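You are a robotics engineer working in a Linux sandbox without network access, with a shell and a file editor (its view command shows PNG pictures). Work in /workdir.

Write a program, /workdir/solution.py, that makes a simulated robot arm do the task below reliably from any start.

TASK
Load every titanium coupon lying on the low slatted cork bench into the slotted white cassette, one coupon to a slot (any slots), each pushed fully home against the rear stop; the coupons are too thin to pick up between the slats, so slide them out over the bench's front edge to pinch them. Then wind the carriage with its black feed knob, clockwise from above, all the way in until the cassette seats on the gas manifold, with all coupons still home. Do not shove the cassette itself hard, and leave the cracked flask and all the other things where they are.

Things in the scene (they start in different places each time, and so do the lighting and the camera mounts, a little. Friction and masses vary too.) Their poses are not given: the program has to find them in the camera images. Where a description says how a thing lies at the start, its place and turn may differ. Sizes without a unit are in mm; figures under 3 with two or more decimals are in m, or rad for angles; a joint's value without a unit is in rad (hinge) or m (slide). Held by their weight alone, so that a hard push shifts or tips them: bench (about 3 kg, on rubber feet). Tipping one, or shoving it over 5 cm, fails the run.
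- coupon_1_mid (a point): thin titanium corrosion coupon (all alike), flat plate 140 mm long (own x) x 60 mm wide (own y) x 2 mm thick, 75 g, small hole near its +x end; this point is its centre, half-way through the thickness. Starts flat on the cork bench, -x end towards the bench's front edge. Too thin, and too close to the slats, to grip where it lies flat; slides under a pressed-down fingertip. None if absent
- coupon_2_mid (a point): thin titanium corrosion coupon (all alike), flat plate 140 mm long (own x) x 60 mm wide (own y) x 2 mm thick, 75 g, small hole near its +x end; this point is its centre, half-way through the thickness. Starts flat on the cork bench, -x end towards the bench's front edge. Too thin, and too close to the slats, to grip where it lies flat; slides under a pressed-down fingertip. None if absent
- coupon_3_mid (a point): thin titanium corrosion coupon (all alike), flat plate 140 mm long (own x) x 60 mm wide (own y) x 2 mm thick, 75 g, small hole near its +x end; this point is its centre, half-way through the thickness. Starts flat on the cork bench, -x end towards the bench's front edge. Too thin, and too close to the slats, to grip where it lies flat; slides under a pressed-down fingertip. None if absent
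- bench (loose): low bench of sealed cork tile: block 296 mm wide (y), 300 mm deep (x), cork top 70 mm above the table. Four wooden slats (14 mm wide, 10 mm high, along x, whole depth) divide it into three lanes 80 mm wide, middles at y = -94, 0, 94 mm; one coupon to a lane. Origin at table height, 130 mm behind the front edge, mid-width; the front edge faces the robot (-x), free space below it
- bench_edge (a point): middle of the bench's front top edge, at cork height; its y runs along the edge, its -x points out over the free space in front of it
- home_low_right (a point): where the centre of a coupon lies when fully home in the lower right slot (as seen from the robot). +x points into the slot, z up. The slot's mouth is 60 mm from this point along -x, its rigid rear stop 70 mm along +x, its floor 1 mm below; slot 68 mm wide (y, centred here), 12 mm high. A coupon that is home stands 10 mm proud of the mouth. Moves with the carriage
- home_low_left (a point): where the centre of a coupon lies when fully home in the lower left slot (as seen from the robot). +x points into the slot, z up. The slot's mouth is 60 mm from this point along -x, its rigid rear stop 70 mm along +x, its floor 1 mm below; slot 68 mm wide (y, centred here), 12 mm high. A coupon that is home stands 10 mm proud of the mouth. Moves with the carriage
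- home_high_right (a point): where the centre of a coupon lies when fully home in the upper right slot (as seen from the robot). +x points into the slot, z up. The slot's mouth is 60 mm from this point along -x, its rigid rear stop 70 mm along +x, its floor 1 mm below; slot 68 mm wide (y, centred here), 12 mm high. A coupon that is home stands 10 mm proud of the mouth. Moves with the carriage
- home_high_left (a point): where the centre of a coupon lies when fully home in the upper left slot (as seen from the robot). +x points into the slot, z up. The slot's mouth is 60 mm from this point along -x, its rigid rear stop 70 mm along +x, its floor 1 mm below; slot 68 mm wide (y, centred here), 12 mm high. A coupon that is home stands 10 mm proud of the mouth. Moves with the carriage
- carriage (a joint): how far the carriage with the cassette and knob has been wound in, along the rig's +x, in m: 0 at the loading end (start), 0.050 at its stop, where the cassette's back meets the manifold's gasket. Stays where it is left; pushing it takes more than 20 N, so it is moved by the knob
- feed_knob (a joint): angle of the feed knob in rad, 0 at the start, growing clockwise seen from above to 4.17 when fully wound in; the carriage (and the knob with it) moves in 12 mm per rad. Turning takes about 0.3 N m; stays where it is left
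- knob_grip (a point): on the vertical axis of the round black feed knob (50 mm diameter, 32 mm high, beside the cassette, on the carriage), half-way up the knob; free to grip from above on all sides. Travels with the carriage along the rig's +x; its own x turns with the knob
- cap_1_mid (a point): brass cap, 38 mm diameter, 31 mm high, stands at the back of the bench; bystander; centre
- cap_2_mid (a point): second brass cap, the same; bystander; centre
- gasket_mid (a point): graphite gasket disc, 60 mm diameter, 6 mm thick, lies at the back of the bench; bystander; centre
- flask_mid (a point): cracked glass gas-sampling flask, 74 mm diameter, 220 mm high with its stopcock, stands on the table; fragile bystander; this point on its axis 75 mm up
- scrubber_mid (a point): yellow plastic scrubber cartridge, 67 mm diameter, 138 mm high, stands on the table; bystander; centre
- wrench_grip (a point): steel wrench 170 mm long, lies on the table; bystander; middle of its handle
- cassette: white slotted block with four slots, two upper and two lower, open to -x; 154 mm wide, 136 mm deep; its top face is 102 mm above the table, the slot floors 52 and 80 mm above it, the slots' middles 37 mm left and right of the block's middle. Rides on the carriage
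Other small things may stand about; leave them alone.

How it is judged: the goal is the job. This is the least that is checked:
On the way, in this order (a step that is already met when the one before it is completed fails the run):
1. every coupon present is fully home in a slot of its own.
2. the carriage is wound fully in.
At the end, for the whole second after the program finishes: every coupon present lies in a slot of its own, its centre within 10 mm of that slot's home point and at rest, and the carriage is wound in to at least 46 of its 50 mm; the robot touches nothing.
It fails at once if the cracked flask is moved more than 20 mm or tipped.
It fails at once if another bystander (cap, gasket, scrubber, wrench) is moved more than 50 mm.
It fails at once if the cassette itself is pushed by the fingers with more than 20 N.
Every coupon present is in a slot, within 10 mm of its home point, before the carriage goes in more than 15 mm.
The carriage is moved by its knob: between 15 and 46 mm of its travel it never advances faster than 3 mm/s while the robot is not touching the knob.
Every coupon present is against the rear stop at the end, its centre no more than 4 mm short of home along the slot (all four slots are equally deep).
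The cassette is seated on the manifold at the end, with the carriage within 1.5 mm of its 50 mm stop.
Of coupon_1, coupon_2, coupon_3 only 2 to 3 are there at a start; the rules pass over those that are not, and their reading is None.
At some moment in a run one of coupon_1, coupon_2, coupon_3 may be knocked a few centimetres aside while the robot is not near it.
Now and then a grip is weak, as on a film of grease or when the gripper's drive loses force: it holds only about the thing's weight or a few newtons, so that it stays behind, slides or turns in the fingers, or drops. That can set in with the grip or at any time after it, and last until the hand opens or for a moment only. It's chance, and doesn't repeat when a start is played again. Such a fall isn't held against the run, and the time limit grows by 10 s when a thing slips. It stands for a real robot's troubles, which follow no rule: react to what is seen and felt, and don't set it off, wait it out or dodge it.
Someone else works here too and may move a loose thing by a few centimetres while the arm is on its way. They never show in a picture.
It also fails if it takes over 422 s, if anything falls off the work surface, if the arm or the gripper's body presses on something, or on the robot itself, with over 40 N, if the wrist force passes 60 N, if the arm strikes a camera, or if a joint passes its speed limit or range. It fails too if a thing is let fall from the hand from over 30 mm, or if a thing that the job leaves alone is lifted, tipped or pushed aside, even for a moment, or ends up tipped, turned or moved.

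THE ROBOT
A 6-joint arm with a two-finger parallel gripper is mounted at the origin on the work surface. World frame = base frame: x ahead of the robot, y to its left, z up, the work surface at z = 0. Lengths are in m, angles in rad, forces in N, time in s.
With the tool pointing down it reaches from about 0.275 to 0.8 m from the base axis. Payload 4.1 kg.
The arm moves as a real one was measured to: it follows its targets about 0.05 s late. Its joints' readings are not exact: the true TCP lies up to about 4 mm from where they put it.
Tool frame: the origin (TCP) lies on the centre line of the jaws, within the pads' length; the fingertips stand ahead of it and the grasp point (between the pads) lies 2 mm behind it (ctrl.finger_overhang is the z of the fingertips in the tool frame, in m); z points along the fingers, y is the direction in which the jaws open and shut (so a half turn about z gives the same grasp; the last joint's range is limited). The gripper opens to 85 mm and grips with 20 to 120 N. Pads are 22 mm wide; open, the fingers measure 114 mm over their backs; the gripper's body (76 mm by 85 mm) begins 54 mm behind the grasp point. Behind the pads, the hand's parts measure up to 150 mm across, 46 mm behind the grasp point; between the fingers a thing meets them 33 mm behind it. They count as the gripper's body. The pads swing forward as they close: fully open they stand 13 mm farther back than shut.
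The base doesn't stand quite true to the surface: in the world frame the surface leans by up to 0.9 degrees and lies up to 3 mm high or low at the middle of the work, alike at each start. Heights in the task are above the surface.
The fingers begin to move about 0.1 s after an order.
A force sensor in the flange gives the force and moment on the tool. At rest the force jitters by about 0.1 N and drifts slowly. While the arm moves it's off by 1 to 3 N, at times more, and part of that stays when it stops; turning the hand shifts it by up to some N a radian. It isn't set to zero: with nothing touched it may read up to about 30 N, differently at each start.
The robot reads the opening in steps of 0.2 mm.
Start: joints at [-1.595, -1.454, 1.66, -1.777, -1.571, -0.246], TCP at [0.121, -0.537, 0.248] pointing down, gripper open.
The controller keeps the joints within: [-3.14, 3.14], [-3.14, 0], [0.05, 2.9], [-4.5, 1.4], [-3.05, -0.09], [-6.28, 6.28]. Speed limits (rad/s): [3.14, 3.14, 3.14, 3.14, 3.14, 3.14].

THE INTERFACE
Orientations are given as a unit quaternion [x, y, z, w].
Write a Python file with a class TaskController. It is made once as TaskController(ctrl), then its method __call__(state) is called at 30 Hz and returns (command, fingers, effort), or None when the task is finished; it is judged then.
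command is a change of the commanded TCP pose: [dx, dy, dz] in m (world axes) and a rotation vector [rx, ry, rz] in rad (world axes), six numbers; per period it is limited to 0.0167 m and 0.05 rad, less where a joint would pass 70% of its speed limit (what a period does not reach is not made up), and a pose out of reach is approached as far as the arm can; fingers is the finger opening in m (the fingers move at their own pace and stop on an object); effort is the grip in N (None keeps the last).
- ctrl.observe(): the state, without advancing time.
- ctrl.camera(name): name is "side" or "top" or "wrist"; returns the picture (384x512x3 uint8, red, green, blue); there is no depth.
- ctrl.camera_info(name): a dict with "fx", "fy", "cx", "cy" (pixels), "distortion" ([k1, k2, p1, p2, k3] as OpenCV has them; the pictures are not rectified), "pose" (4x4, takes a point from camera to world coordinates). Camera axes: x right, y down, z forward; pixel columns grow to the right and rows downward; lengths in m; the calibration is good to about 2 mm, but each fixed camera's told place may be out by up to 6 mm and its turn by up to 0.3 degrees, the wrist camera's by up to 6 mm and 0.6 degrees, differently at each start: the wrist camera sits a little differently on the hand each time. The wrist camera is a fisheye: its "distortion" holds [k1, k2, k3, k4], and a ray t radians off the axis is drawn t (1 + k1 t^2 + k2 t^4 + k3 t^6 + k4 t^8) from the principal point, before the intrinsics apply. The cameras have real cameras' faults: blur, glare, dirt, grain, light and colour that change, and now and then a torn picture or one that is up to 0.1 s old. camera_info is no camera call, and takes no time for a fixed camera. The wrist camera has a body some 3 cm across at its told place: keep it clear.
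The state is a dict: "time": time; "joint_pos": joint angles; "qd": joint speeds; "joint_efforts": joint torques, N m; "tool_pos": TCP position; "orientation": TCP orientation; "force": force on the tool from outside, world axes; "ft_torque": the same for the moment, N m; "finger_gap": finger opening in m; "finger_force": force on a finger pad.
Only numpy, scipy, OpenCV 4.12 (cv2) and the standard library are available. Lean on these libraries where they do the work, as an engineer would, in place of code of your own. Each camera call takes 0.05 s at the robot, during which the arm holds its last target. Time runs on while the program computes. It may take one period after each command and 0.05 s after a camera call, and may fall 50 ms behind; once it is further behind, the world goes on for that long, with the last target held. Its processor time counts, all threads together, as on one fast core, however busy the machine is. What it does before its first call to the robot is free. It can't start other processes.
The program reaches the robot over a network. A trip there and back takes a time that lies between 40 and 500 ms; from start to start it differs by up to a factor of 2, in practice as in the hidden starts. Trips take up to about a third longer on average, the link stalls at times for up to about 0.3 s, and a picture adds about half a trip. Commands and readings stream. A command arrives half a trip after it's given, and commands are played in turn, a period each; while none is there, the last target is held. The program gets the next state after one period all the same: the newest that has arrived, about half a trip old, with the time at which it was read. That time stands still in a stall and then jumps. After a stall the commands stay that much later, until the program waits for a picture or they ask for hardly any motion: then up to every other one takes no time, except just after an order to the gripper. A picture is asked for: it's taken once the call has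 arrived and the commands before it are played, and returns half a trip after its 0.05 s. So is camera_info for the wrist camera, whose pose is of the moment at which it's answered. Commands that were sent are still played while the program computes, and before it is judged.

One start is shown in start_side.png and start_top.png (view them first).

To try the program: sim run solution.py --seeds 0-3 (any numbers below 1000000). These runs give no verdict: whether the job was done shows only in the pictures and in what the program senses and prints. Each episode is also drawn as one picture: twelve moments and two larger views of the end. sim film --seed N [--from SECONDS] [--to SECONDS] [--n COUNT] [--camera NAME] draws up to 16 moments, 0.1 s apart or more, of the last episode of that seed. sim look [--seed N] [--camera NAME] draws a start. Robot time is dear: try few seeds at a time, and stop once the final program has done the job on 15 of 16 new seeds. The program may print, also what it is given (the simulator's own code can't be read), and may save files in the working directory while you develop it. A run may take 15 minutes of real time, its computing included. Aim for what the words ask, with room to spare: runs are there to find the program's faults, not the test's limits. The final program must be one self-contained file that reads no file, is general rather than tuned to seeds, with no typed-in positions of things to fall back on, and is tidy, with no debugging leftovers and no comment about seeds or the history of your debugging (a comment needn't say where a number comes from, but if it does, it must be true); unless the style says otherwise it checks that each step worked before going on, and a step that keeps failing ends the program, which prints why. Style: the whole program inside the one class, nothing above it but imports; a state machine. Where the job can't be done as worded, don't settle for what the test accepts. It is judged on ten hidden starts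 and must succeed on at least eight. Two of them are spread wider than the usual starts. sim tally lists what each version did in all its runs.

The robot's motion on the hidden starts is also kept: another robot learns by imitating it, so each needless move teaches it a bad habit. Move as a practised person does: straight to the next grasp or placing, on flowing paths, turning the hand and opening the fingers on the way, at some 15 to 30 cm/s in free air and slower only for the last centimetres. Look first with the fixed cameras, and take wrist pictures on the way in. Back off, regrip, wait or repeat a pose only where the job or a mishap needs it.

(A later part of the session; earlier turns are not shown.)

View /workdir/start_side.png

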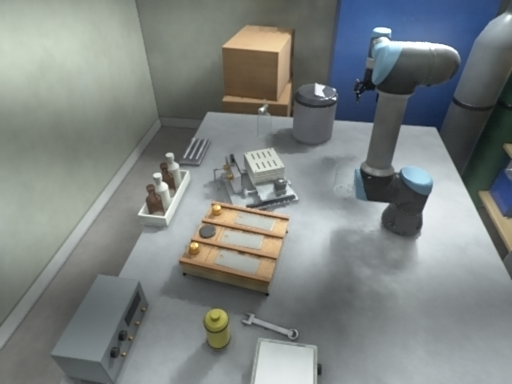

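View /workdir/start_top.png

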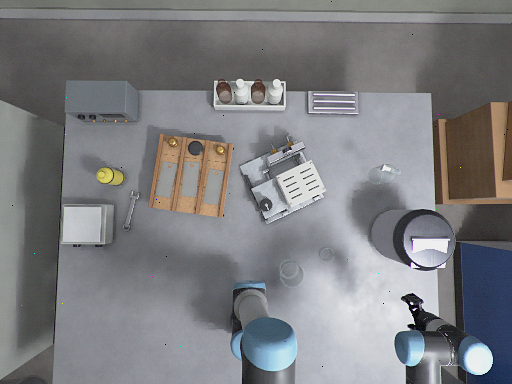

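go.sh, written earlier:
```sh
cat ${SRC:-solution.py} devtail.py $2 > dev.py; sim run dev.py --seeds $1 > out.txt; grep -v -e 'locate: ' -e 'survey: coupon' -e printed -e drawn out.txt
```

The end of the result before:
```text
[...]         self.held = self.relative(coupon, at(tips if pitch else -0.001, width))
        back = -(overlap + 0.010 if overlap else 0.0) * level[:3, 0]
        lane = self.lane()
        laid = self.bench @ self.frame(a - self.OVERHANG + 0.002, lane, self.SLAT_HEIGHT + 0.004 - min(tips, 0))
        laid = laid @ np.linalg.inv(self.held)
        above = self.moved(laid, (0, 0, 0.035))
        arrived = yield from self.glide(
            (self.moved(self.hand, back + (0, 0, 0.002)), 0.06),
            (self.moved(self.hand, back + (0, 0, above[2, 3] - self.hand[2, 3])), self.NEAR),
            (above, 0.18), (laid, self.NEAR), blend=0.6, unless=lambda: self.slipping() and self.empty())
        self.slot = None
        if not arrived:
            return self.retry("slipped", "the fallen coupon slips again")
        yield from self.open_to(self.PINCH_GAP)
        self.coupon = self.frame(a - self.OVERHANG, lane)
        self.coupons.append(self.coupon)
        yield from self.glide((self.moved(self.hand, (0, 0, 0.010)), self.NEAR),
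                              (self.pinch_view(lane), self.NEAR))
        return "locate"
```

```bash
cd /workdir && cat lg.py go.sh; python3 lg.py 101908_62739 36 41 2; cat out.txt | head -80; cat show.py
```

```text
import sys,pickle,numpy as np
from scipy.spatial.transform import Rotation as Rot
np.set_printoptions(precision=2,suppress=True,linewidth=190)
log,pics=pickle.load(open(f'd/{sys.argv[1]}.pkl','rb'))
a,b=float(sys.argv[2]),float(sys.argv[3]);k=int(sys.argv[4]) if len(sys.argv)>4 else 2
for l in [l for l in log if a<=l['time']<=b][::k]:
    print(f"{l['time']:.2f} {l['state']:7s}",l['hand'][:3,3]*1e3,l['tool_pos']*1e3,f"q6 {l['joint_pos'][5]:.2f} f {l['fingers']*1e3:.0f} g {l['finger_gap']*1e3:.1f} ff {l['finger_force']:.1f}",l['force'],l['ft_torque'],f"{l['joint_efforts'][5]:.2f}")
cat ${SRC:-solution.py} devtail.py $2 > dev.py; sim run dev.py --seeds $1 > out.txt; grep -v -e 'locate: ' -e 'survey: coupon' -e printed -e drawn out.txt
36.00 insert  [ 404.48 -188.67   84.95] [ 399.27 -188.2   118.04] q6 -0.76 f 48 g 57.1 ff 63.9 [-28.47 -27.85  -4.5 ] [-0.06  0.79  0.19] -0.06
36.10 insert  [ 404.61 -188.68   84.69] [ 399.45 -188.33  117.76] q6 -0.76 f 48 g 57.1 ff 63.9 [-29.46 -27.58  -1.85] [-0.12  0.67  0.17] -0.04
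36.14 insert  [ 405.06 -188.72   84.67] [ 399.79 -188.57  116.66] q6 -0.76 f 48 g 57.1 ff 63.9 [-31.07 -27.69   3.04] [-0.12  0.5   0.17] 0.20
36.23 insert  [ 406.83 -188.86   84.64] [ 401.05 -188.62  102.  ] q6 -0.76 f 48 g 57.1 ff 63.9 [-30.47 -28.21  -2.16] [-0.08  0.72  0.18] -0.03
36.30 insert  [ 407.81 -188.94   84.63] [ 402.19 -188.37   92.  ] q6 -0.75 f 48 g 57.1 ff 63.9 [-30.05 -26.72  -3.17] [-0.09  0.73  0.18] -0.01
36.35 insert  [ 408.25 -188.98   84.62] [ 403.15 -188.37   87.56] q6 -0.75 f 48 g 57.1 ff 63.9 [-29.24 -26.    -2.92] [-0.1   0.66  0.17] -0.08
36.41 insert  [ 408.45 -188.99   84.62] [ 403.98 -188.44   85.13] q6 -0.75 f 48 g 57.1 ff 63.9 [-29.53 -27.44  -2.51] [-0.1   0.66  0.18] -0.05
36.48 insert  [ 408.53 -189.     84.62] [ 404.46 -188.55   84.45] q6 -0.75 f 48 g 57.1 ff 63.9 [-29.35 -27.53  -2.4 ] [-0.1   0.65  0.18] 0.02
36.57 insert  [ 408.57 -189.     84.61] [ 405.61 -188.68   84.44] q6 -0.75 f 48 g 57.1 ff 63.9 [-29.69 -27.28  -2.73] [-0.1   0.67  0.17] 0.07
36.62 insert  [ 409.08 -189.04   84.61] [ 406.99 -188.84   84.54] q6 -0.74 f 48 g 57.1 ff 63.9 [-29.43 -28.45  -2.13] [-0.1   0.61  0.17] -0.13
36.70 insert  [ 409.93 -189.11   84.59] [ 407.95 -188.92   84.56] q6 -0.74 f 48 g 57.1 ff 63.9 [-29.72 -27.61  -2.14] [-0.11  0.64  0.17] -0.03
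36.76 insert  [ 410.52 -189.16   84.58] [ 408.27 -188.93   84.53] q6 -0.74 f 48 g 57.1 ff 63.9 [-29.91 -28.01  -2.39] [-0.11  0.65  0.17] 0.07
36.82 insert  [ 410.92 -189.19   84.57] [ 408.47 -188.94   84.53] q6 -0.74 f 48 g 57.1 ff 63.9 [-29.67 -27.82  -2.09] [-0.11  0.65  0.17] 0.04
36.89 insert  [ 411.25 -189.22   84.57] [ 408.85 -188.97   84.52] q6 -0.74 f 48 g 57.1 ff 63.9 [-30.1  -27.44  -2.09] [-0.09  0.66  0.17] 0.08
36.97 insert  [ 411.85 -189.27   84.56] [ 409.74 -189.05   84.52] q6 -0.74 f 48 g 57.1 ff 63.9 [-29.77 -27.56  -3.03] [-0.1   0.63  0.17] 0.03
37.03 insert  [ 412.52 -189.32   84.55] [ 410.39 -189.11   84.51] q6 -0.74 f 48 g 57.1 ff 63.9 [-29.32 -27.07  -2.68] [-0.09  0.63  0.17] 0.01
37.08 insert  [ 413.03 -189.36   84.54] [ 410.73 -189.13   84.5 ] q6 -0.74 f 48 g 57.1 ff 63.9 [-29.91 -27.33  -2.62] [-0.1   0.64  0.16] 0.02
37.17 insert  [ 413.49 -189.4    84.53] [ 411.16 -189.17   84.48] q6 -0.74 f 48 g 57.1 ff 63.9 [-30.59 -27.15  -2.1 ] [-0.1   0.66  0.17] -0.05
37.23 insert  [ 413.97 -189.44   84.52] [ 411.69 -189.21   84.48] q6 -0.73 f 48 g 57.1 ff 63.9 [-30.53 -26.71  -1.77] [-0.1   0.66  0.17] -0.01
37.30 insert  [ 414.55 -189.49   84.51] [ 412.36 -189.27   84.47] q6 -0.73 f 48 g 57.1 ff 63.9 [-30.29 -27.13  -2.22] [-0.1   0.64  0.17] -0.03
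37.37 insert  [ 416.48 -189.64   84.48] [ 412.91 -189.31   84.46] q6 -0.73 f 48 g 57.1 ff 63.9 [-30.75 -27.48  -2.29] [-0.11  0.65  0.16] -0.01
37.41 insert  [ 420.18 -189.94   84.42] [ 413.2  -189.33   84.45] q6 -0.73 f 48 g 57.1 ff 63.9 [-30.28 -27.44  -2.27] [-0.1   0.65  0.18] -0.05
37.50 insert  [ 425.64 -190.38   84.33] [ 413.85 -189.38   84.44] q6 -0.73 f 48 g 57.1 ff 63.9 [-30.36 -27.3   -1.81] [-0.1   0.65  0.17] 0.01
37.55 insert  [ 432.29 -190.92   84.21] [ 414.27 -189.42   84.43] q6 -0.73 f 48 g 57.1 ff 63.9 [-30.02 -27.43  -1.84] [-0.1   0.68  0.18] 0.10
37.63 insert  [ 438.93 -191.45   84.1 ] [ 416.12 -189.55   84.36] q6 -0.73 f 48 g 57.1 ff 63.9 [-29.94 -27.69  -2.4 ] [-0.09  0.71  0.17] 0.12
37.70 insert  [ 444.35 -191.89   84.01] [ 419.56 -189.85   84.35] q6 -0.72 f 48 g 57.1 ff 63.9 [-30.71 -27.24  -2.22] [-0.09  0.71  0.17] 0.08
37.77 insert  [ 449.45 -192.3    83.92] [ 424.76 -190.29   84.28] q6 -0.71 f 48 g 57.1 ff 63.9 [-30.14 -26.95  -1.92] [-0.1   0.73  0.17] 0.08
37.83 insert  [ 454.94 -192.74   83.83] [ 431.25 -190.83   84.19] q6 -0.70 f 48 g 57.1 ff 63.9 [-29.3  -27.62  -1.88] [-0.11  0.66  0.18] -0.10
37.90 insert  [ 461.34 -193.26   83.72] [ 437.88 -191.35   84.07] q6 -0.69 f 48 g 57.1 ff 63.9 [-29.35 -27.28  -2.44] [-0.09  0.61  0.16] -0.22
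37.96 insert  [ 467.27 -193.74   83.62] [ 442.93 -191.76   83.96] q6 -0.68 f 48 g 57.1 ff 63.9 [-29.37 -27.64  -2.05] [-0.1   0.62  0.17] -0.15
38.03 insert  [ 472.84 -194.19   83.52] [ 448.68 -192.19   83.83] q6 -0.67 f 48 g 57.1 ff 63.9 [-29.75 -27.79  -2.4 ] [-0.09  0.66  0.15] -0.02
38.08 insert  [ 477.63 -194.57   83.44] [ 452.64 -192.5    83.75] q6 -0.67 f 48 g 57.1 ff 63.9 [-29.98 -26.61  -2.3 ] [-0.09  0.7   0.16] 0.04
38.13 insert  [ 482.35 -194.95   83.36] [ 457.16 -192.88   83.69] q6 -0.66 f 48 g 57.1 ff 63.9 [-29.03 -27.37  -2.68] [-0.1   0.68  0.17] -0.05
38.23 insert  [ 488.39 -195.44   83.26] [ 465.7  -193.59   83.57] q6 -0.65 f 48 g 57.1 ff 63.9 [-28.94 -27.82  -2.9 ] [-0.11  0.64  0.18] -0.13
38.30 insert  [ 495.03 -195.98   83.15] [ 471.94 -194.07   83.44] q6 -0.64 f 48 g 57.1 ff 63.9 [-29.34 -26.72  -2.44] [-0.1   0.62  0.15] -0.21
38.36 insert  [ 500.82 -196.44   83.05] [ 476.3  -194.43   83.36] q6 -0.63 f 48 g 57.1 ff 63.9 [-29.57 -26.74  -2.48] [-0.09  0.66  0.17] -0.01
38.42 insert  [ 503.79 -196.68   83.  ] [ 481.07 -194.81   83.27] q6 -0.63 f 48 g 57.1 ff 63.9 [-29.66 -27.08  -1.68] [-0.09  0.7   0.17] 0.03
38.50 insert  [ 505.11 -196.79   82.98] [ 487.42 -195.32   83.18] q6 -0.62 f 48 g 57.1 ff 63.9 [-30.57 -27.42  -1.9 ] [-0.09  0.71  0.17] -0.02
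38.55 insert  [ 505.16 -196.79   82.98] [ 492.35 -195.73   83.12] q6 -0.61 f 48 g 57.1 ff 63.9 [-30.24 -27.64  -2.12] [-0.11  0.66  0.17] -0.09
38.63 insert  [ 505.16 -196.79   82.98] [ 499.91 -196.36   83.  ] q6 -0.60 f 48 g 57.1 ff 63.9 [-29.05 -27.71  -2.31] [-0.13  0.54  0.17] -0.23
38.70 insert  [ 505.16 -196.79   82.98] [ 503.41 -196.63   82.9 ] q6 -0.60 f 48 g 57.1 ff 63.9 [-28.81 -27.11  -1.58] [-0.12  0.6   0.17] -0.05
38.76 insert  [ 505.16 -196.79   82.98] [ 504.8  -196.71   82.87] q6 -0.60 f 72 g 57.1 ff 63.9 [-28.69 -27.62  -1.83] [-0.1   0.6   0.19] -0.12
38.83 insert  [ 505.16 -196.79   82.98] [ 505.15 -196.73   82.83] q6 -0.59 f 72 g 57.1 ff 63.9 [-28.99 -27.82  -2.07] [-0.1   0.65  0.17] -0.01
38.90 insert  [ 505.16 -196.79   82.98] [ 505.12 -196.73   82.85] q6 -0.59 f 72 g 57.1 ff 63.9 [-29.2  -27.67  -1.75] [-0.11  0.67  0.17] 0.00
38.96 insert  [ 505.09 -196.79   82.98] [ 505.11 -196.74   82.86] q6 -0.59 f 72 g 57.1 ff 63.9 [-29.45 -27.53  -1.93] [-0.1   0.67  0.17] -0.02
39.02 insert  [ 503.87 -196.69   83.08] [ 505.11 -196.75   82.88] q6 -0.59 f 72 g 57.1 ff 63.9 [-29.39 -27.66  -2.  ] [-0.09  0.67  0.17] -0.04
39.09 insert  [ 499.89 -196.38   83.42] [ 505.12 -196.76   82.89] q6 -0.59 f 72 g 61.8 ff 0.0 [-29.55 -27.89  -1.02] [-0.11  0.58  0.16] 0.04
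39.15 insert  [ 493.17 -195.85   83.98] [ 505.15 -196.78   82.95] q6 -0.59 f 72 g 69.9 ff 0.0 [-29.49 -27.53  -1.26] [-0.11  0.56  0.18] -0.01
39.23 insert  [ 485.3  -195.24   84.64] [ 504.95 -196.83   82.99] q6 -0.60 f 72 g 71.9 ff 0.0 [-29.13 -27.83  -1.48] [-0.12  0.51  0.17] -0.12
39.29 insert  [ 477.81 -194.65   85.27] [ 503.7  -196.67   83.04] q6 -0.60 f 72 g 71.9 ff 0.0 [-29.15 -27.69  -1.34] [-0.11  0.49  0.18] -0.15
39.35 insert  [ 472.39 -194.22   85.72] [ 500.51 -196.43   83.33] q6 -0.60 f 24 g 71.9 ff 0.0 [-28.7  -27.03  -0.81] [-0.11  0.46  0.16] -0.12
39.43 insert  [ 469.98 -194.04   85.92] [ 492.38 -195.76   83.97] q6 -0.61 f 24 g 71.9 ff 0.0 [-30.28 -27.18  -1.77] [-0.12  0.72  0.16] 0.40
39.49 insert  [ 469.56 -194.     85.96] [ 486.33 -195.29   84.5 ] q6 -0.62 f 24 g 71.9 ff 0.0 [-28.93 -26.33  -2.39] [-0.1   0.52  0.16] -0.09
39.57 insert  [ 469.56 -194.     85.96] [ 478.03 -194.63   85.19] q6 -0.63 f 24 g 71.9 ff 0.0 [-29.47 -27.32  -1.79] [-0.11  0.63  0.18] 0.11
39.62 insert  [ 469.56 -194.     85.96] [ 473.11 -194.25   85.63] q6 -0.64 f 24 g 71.9 ff 0.0 [-29.82 -26.89  -1.54] [-0.09  0.67  0.17] 0.28
39.67 insert  [ 469.56 -194.     85.96] [ 470.97 -194.09   85.85] q6 -0.64 f 24 g 67.4 ff 0.0 [-29.66 -27.45  -1.79] [-0.11  0.67  0.17] 0.13
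39.76 insert  [ 469.56 -194.     85.96] [ 469.55 -194.03   86.05] q6 -0.65 f 24 g 54.2 ff 1.1 [-29.25 -24.3   -0.68] [0.45 0.64 0.36] 0.09
39.83 push    [ 470.89 -194.11   85.96] [ 469.53 -194.02   86.01] q6 -0.65 f 24 g 42.8 ff 0.0 [-28.79 -26.41  -0.95] [-0.12  0.57  0.16] -0.01
39.87 push    [ 473.99 -194.36   85.96] [ 469.55 -193.99   85.98] q6 -0.65 f 24 g 37.6 ff 2.5 [-30.34 -22.35   0.59] [1.07 0.8  0.55] -0.02
39.95 push    [ 478.87 -194.75   85.97] [ 469.42 -191.97   85.16] q6 -0.65 f 24 g 25.5 ff 15.6 [-33.9    1.64   2.47] [7.11 1.44 2.37] 0.31
40.02 push    [ 484.85 -195.24   85.98] [ 469.35 -191.59   84.89] q6 -0.65 f 24 g 24.2 ff 12.7 [-34.32  -5.25  -0.3 ] [5.4  1.84 1.85] 0.29
40.07 search  [ 487.8  -195.47   85.99] [ 469.63 -191.66   84.76] q6 -0.65 f 24 g 24.2 ff 14.4 [-41.26  -4.89   0.9 ] [5.57 3.27 1.88] 0.29
40.15 search  [ 487.2  -195.43   85.99] [ 471.98 -191.66   84.17] q6 -0.64 f 24 g 24.2 ff 17.7 [-45.01  -2.52  -2.57] [6.26 4.46 2.  ] 0.33
40.23 search  [ 485.01 -195.25   86.42] [ 477.52 -191.65   83.85] q6 -0.63 f 24 g 24.2 ff 20.2 [-46.59   3.27  -1.8 ] [7.62 4.87 2.36] 0.21
40.30 search  [ 480.74 -194.9    89.17] [ 483.33 -191.64   83.61] q6 -0.63 f 24 g 24.2 ff 21.9 [-46.36   7.7   -1.71] [8.74 4.98 2.64] 0.13
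40.37 search  [ 474.91 -194.43   96.37] [ 486.99 -191.76   84.13] q6 -0.62 f 24 g 24.2 ff 16.9 [-24.46   4.86  -3.59] [ 8.07 -0.3   2.55] 0.02
40.43 search  [ 468.42 -193.91  108.48] [ 487.33 -192.13   85.22] q6 -0.62 f 24 g 24.2 ff 13.4 [-18.65  -0.25  -0.23] [ 6.72 -2.23  2.22] 0.25
40.50 search  [ 461.32 -193.34  123.58] [ 485.44 -194.17   86.05] q6 -0.62 f 74 g 24.0 ff 0.0 [-28.42 -28.57  -1.19] [-0.28  0.49  0.12] -0.10
40.57 search  [ 452.8  -192.65  138.93] [ 481.34 -194.63   88.51] q6 -0.63 f 74 g 24.0 ff 0.0 [-27.6  -27.99  -2.96] [-0.13  0.55  0.17] -0.07
40.62 search  [ 442.96 -191.86  152.76] [ 476.33 -194.3    93.76] q6 -0.64 f 74 g 24.0 ff 0.0 [-27.81 -27.02  -3.19] [-0.11  0.59  0.16] 0.00
40.69 search  [ 433.76 -191.12  163.76] [ 469.96 -193.85  104.5 ] q6 -0.65 f 74 g 24.0 ff 0.0 [-28.35 -26.57  -3.73] [-0.11  0.6   0.16] -0.02
40.75 search  [ 427.4  -190.6   170.86] [ 464.01 -193.44  117.1 ] q6 -0.65 f 74 g 24.0 ff 0.0 [-27.76 -27.05  -1.82] [-0.12  0.54  0.17] -0.03
40.82 search  [ 424.44 -190.37  174.15] [ 456.22 -192.92  132.79] q6 -0.67 f 74 g 25.3 ff 0.0 [-29.67 -26.37  -1.25] [-0.12  0.49  0.16] -0.06
40.89 search  [ 423.71 -190.31  174.96] [ 445.71 -192.14  149.25] q6 -0.68 f 74 g 36.1 ff 0.0 [-29.6  -26.75  -1.03] [-0.1   0.54  0.16] 0.10
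40.96 search  [ 423.67 -190.3   175.  ] [ 436.29 -191.4   161.24] q6 -0.70 f 74 g 45.9 ff 0.0 [-29.53 -26.45  -0.37] [-0.1   0.64  0.16] 0.26
seed 134: ran (64.65 s, 2.4 s of it while the program computed)
  peaks (forces smoothed over 0.04 s; joint_speed as a share of its limit): {'wrist_N': 37.31, 'joint_speed': 0.5}; upsets: ['coupon_1 knocked at 10.1 s']
  printed:
    id 101908_62739
      0.2 survey: bench [410.3 231.8  70. ] [35.79  0.    0.  ] 0.5234 0.9643
      0.2 survey: cassette [ 531.4 -240.6  102. ] [-5.24  0.    0.  ] 0.2216 1.0000
      0.2 survey: coupon [111.1 -97.4   1. ] [-2.48  0.    0.  ] 0.4939 0.8438
      0.2 survey: coupon [106.4  95.    1. ] [-4.83  0.    0.  ] 0.4684 0.8906
      5.4 locate: bench [414.6 236.7  71.7] [36.4  -0.21 -0.01] 0.7046 0.9610
      5.4 locate: coupon [105.4  94.3   1. ] [-3.7  0.   0. ] 0.7269 0.9375
      5.4 locate: coupon [110.  -97.1   1. ] [-1.86  0.    0.  ] 0.7106 0.9844
      7.9 slide: touch -0.0023 3.2728
      10.6 locate: bench [413.  236.7  69.4] [36.37 -0.19 -0.  ] 0.6658 0.8590
      10.6 locate: coupon [122.   91.2   1. ] [0.33 0.   0.  ] 0.6582 0.6406
      10.6 locate: coupon [ 24.6 -95.4   1. ] [-1.36  0.    0.  ] 0.4653 1.0000
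      14.3 aim: cassette [ 533.8 -236.4   98.5] [-4.57 -0.09 -0.01] 0.2101 1.0000
      14.3 aim: held [ 0.6 -0.   0.4] [0.11 1.17 0.  ] 0.7471 1.0000 0.7364
      14.3 aim: held [ 0.6 -0.1  0.2] [0.12 0.83 0.  ] 0.7418 0.9848 0.7214
      17.4 insert: inserted 0.0941 None [-1.1451  0.9498 -0.4782]
      19.9 push: stop -0.0099 3.5908
      23.3 locate: bench [415.9 239.8  70.1] [36.32 -0.24  0.02] 0.6924 0.9740
      23.3 locate: coupon [121.3  83.9   1. ] [-0.05  0.   -0.  ] 0.7011 1.0000
      25.2 slide: touch -0.0002 4.8869
      27.9 locate: bench [414.8 240.   69.6] [36.37 -0.29  0.01] 0.6812 0.8205
      27.9 locate: coupon [42.6 92.   1. ] [0.7 0.  0. ] 0.4707 0.7111
    27.9 s: the coupon did not slide far enough.
      29.5 slide: touch 0.0006 4.7194
      31.5 locate: bench [415.  240.1  70. ] [36.38 -0.3   0.01] 0.6800 0.8077
      31.5 locate: coupon [15.7 93.7  1. ] [0.86 0.   0.  ] 0.3937 0.6571
      35.5 aim: cassette [ 535.3 -236.4   99.4] [-4.61 -0.1  -0.02] 0.2644 1.0000
      35.5 aim: held [ 0.9 -0.1  0.4] [ 0.17 -0.06  0.  ] 0.5338 0.8182 0.4302
      35.5 aim: held [-9.2 -0.1  0.4] [ 0.17 -0.09  0.  ] 0.3574 1.0000 0.3078
      38.8 insert: inserted 0.0945 None [ 0.4352 -0.8359  0.8545]
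      40.1 push: stop -0.0556 13.0341
    40.1 s: the coupon is not felt against the rear stop.
      41.4 search: cassette [ 535.4 -237.    99.1] [-4.56 -0.14 -0.02] 0.2586 0.9688
      41.4 search: stray [ 551.9 -100.7   17.9] [-93.73 -11.51   0.  ] 0.5010 0.5694 0.0000
      41.4 search: stray [ 592.9 -285.4  -10.7] [71.28  8.19  0.  ] 0.4698 0.3194 0.1140
      41.4 search: stray [ 543.6 -251.1   -6.7] [83.36  4.91  0.  ] 0.4695 0.7083 0.2874
      41.4 search: stray [ 523.4 -175.7    0.1] [-83.96 -14.34   0.05] 0.4679 0.5972 0.0000
      41.4 search: stray [ 551.7 -100.9   18.8] [-93.79 -11.73  -0.22] 0.4453 0.5556 0.2451
      41.4 search: stray [ 589.5 -282.     9.9] [40.62 -3.94  0.8 ] 0.4438 0.2500 0.0736
      41.4 search: in slot [ 36.   36.1 -21. ] [1.72 0.   0.  ] 0.6908
      44.6 push: stop -0.0103 4.2033
      45.7 inspect: cassette [ 535.2 -237.6   99.1] [-4.55 -0.05 -0.07] 0.2515 0.9922
      45.7 inspect: home (-0.037, -0.022) 0.0100 0.0467 0.0010 True
      52.2 wind: wound 4.2756 [ 0.803  -1.4324  0.    ] [-0.0656 -2.2896  6.209 ] 0.5976
      53.6 verify: knob [51.8 -2.   0. ] [121.42   0.     0.  ] 0.6081 0.9722 4.1641
      53.6 verify: cassette [ 586.6 -242.9   97.8] [-4.66 -0.01  0.41] 0.0884 0.9041
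    56.2 s: a coupon does not look home.
      62.0 push: stop -0.0113 4.8781
      63.1 inspect: cassette [ 585.  -242.3   99.2] [-4.55  0.05  0.06] 0.2113 0.9844
      63.1 inspect: home (-0.037, -0.022) 0.0105 0.0379 0.0000 True
    Done: 2 coupons home, carriage in by 50.0 mm.
seed 137: ran (68.52 s, 1.72 s of it while the program computed)
  peaks (forces smoothed over 0.04 s; joint_speed as a share of its limit): {'wrist_N': 17.41, 'joint_speed': 0.4}
  printed:
    id 101908_21476
      0.5 survey: bench [ 467.2 -269.2   70. ] [-9.96  0.    0.  ] 0.7936 1.0000
      0.5 survey: cassette [457.9 123.7 102. ] [-28.41   0.     0.  ] 0.2447 1.0000
      0.5 survey: coupon [116.3  -3.2   1. ] [1.71 0.   0.  ] 0.7754 1.0000
      0.5 survey: coupon [102.5 -90.1   1. ] [2.27 0.   0.  ] 0.7692 1.0000
      0.5 survey: coupon [115.4  95.9   1. ] [2.43 0.   0.  ] 0.7643 1.0000
      4.7 locate: bench [ 471.9 -277.1   71.1] [-9.48 -0.01 -0.01] 0.6711 0.9744
      4.7 locate: coupon [101.7 -89.2   1. ] [2.71 0.   0.  ] 0.7395 0.8906
      4.7 locate: coupon [114.3  95.1   1. ] [2.14 0.   0.  ] 0.6908 0.9062
      4.7 locate: coupon [115.4  -3.1   1. ] [1.7 0.  0. ] 0.6866 1.0000
      7.7 slide: touch -0.0046 3.8492
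      10.4 locate: bench [ 470.  -276.3   66.4] [-9.42 -0.01  0.  ] 0.6259 0.8974
      10.4 locate: coupon [114.7  95.    1. ] [2.59 0.   0.  ] 0.6972 1.0000
      10.4 locate: coupon [115.5  -3.2   1. ] [1.59 0.   0.  ] 0.6849 0.9844
      10.4 locate: coupon [ 23.3 -94.7   1. ] [2.07 0.   0.  ] 0.4504 1.0000
      15.0 aim: cassette [464.5 121.9  99.9] [-28.27  -0.06  -0.05] 0.2476 1.0000
      15.0 aim: held [ 2.   0.  -1.4] [-0.17  1.42 -0.  ] 0.7219 0.9394 0.6428
      15.0 aim: held [ 2.   0.  -1.5] [-0.17  1.39  0.  ] 0.7220 0.9394 0.6430
      18.5 insert: inserted 0.0955 None [-0.7055  0.3214 -1.4044]
      21.6 push: stop -0.0091 4.1684
      24.4 locate: bench [ 472.7 -276.    65. ] [-9.43 -0.43  0.05] 0.7505 1.0000
      24.4 locate: coupon [116.1  -2.4   1. ] [1.45 0.   0.  ] 0.7535 1.0000
      24.4 locate: coupon [115.1  96.4   1. ] [2.36 0.   0.  ] 0.7339 1.0000
import sys,pickle,cv2,numpy as np
log,pics=pickle.load(open(f'd/{sys.argv[1]}.pkl','rb'))
sel=[int(a) for a in sys.argv[2:]] or range(len(pics))
sc=1.5 if len(sel)<=6 else 1; w=2 if len(sel)<=6 else 4
ims=[]
for i in sel:
    p=pics[i];a=cv2.resize(p['im'][...,::-1],None,fx=sc,fy=sc,interpolation=cv2.INTER_CUBIC).copy();cv2.putText(a,f"{i} {p['tag']}",(5,20),0,.6,(0,0,255),2);ims.append(a)
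while len(ims)%w:ims.append(ims[0]*0)
cv2.imwrite('z1.png',np.vstack([np.hstack(ims[i:i+w]) for i in range(0,len(ims),w)]))
```

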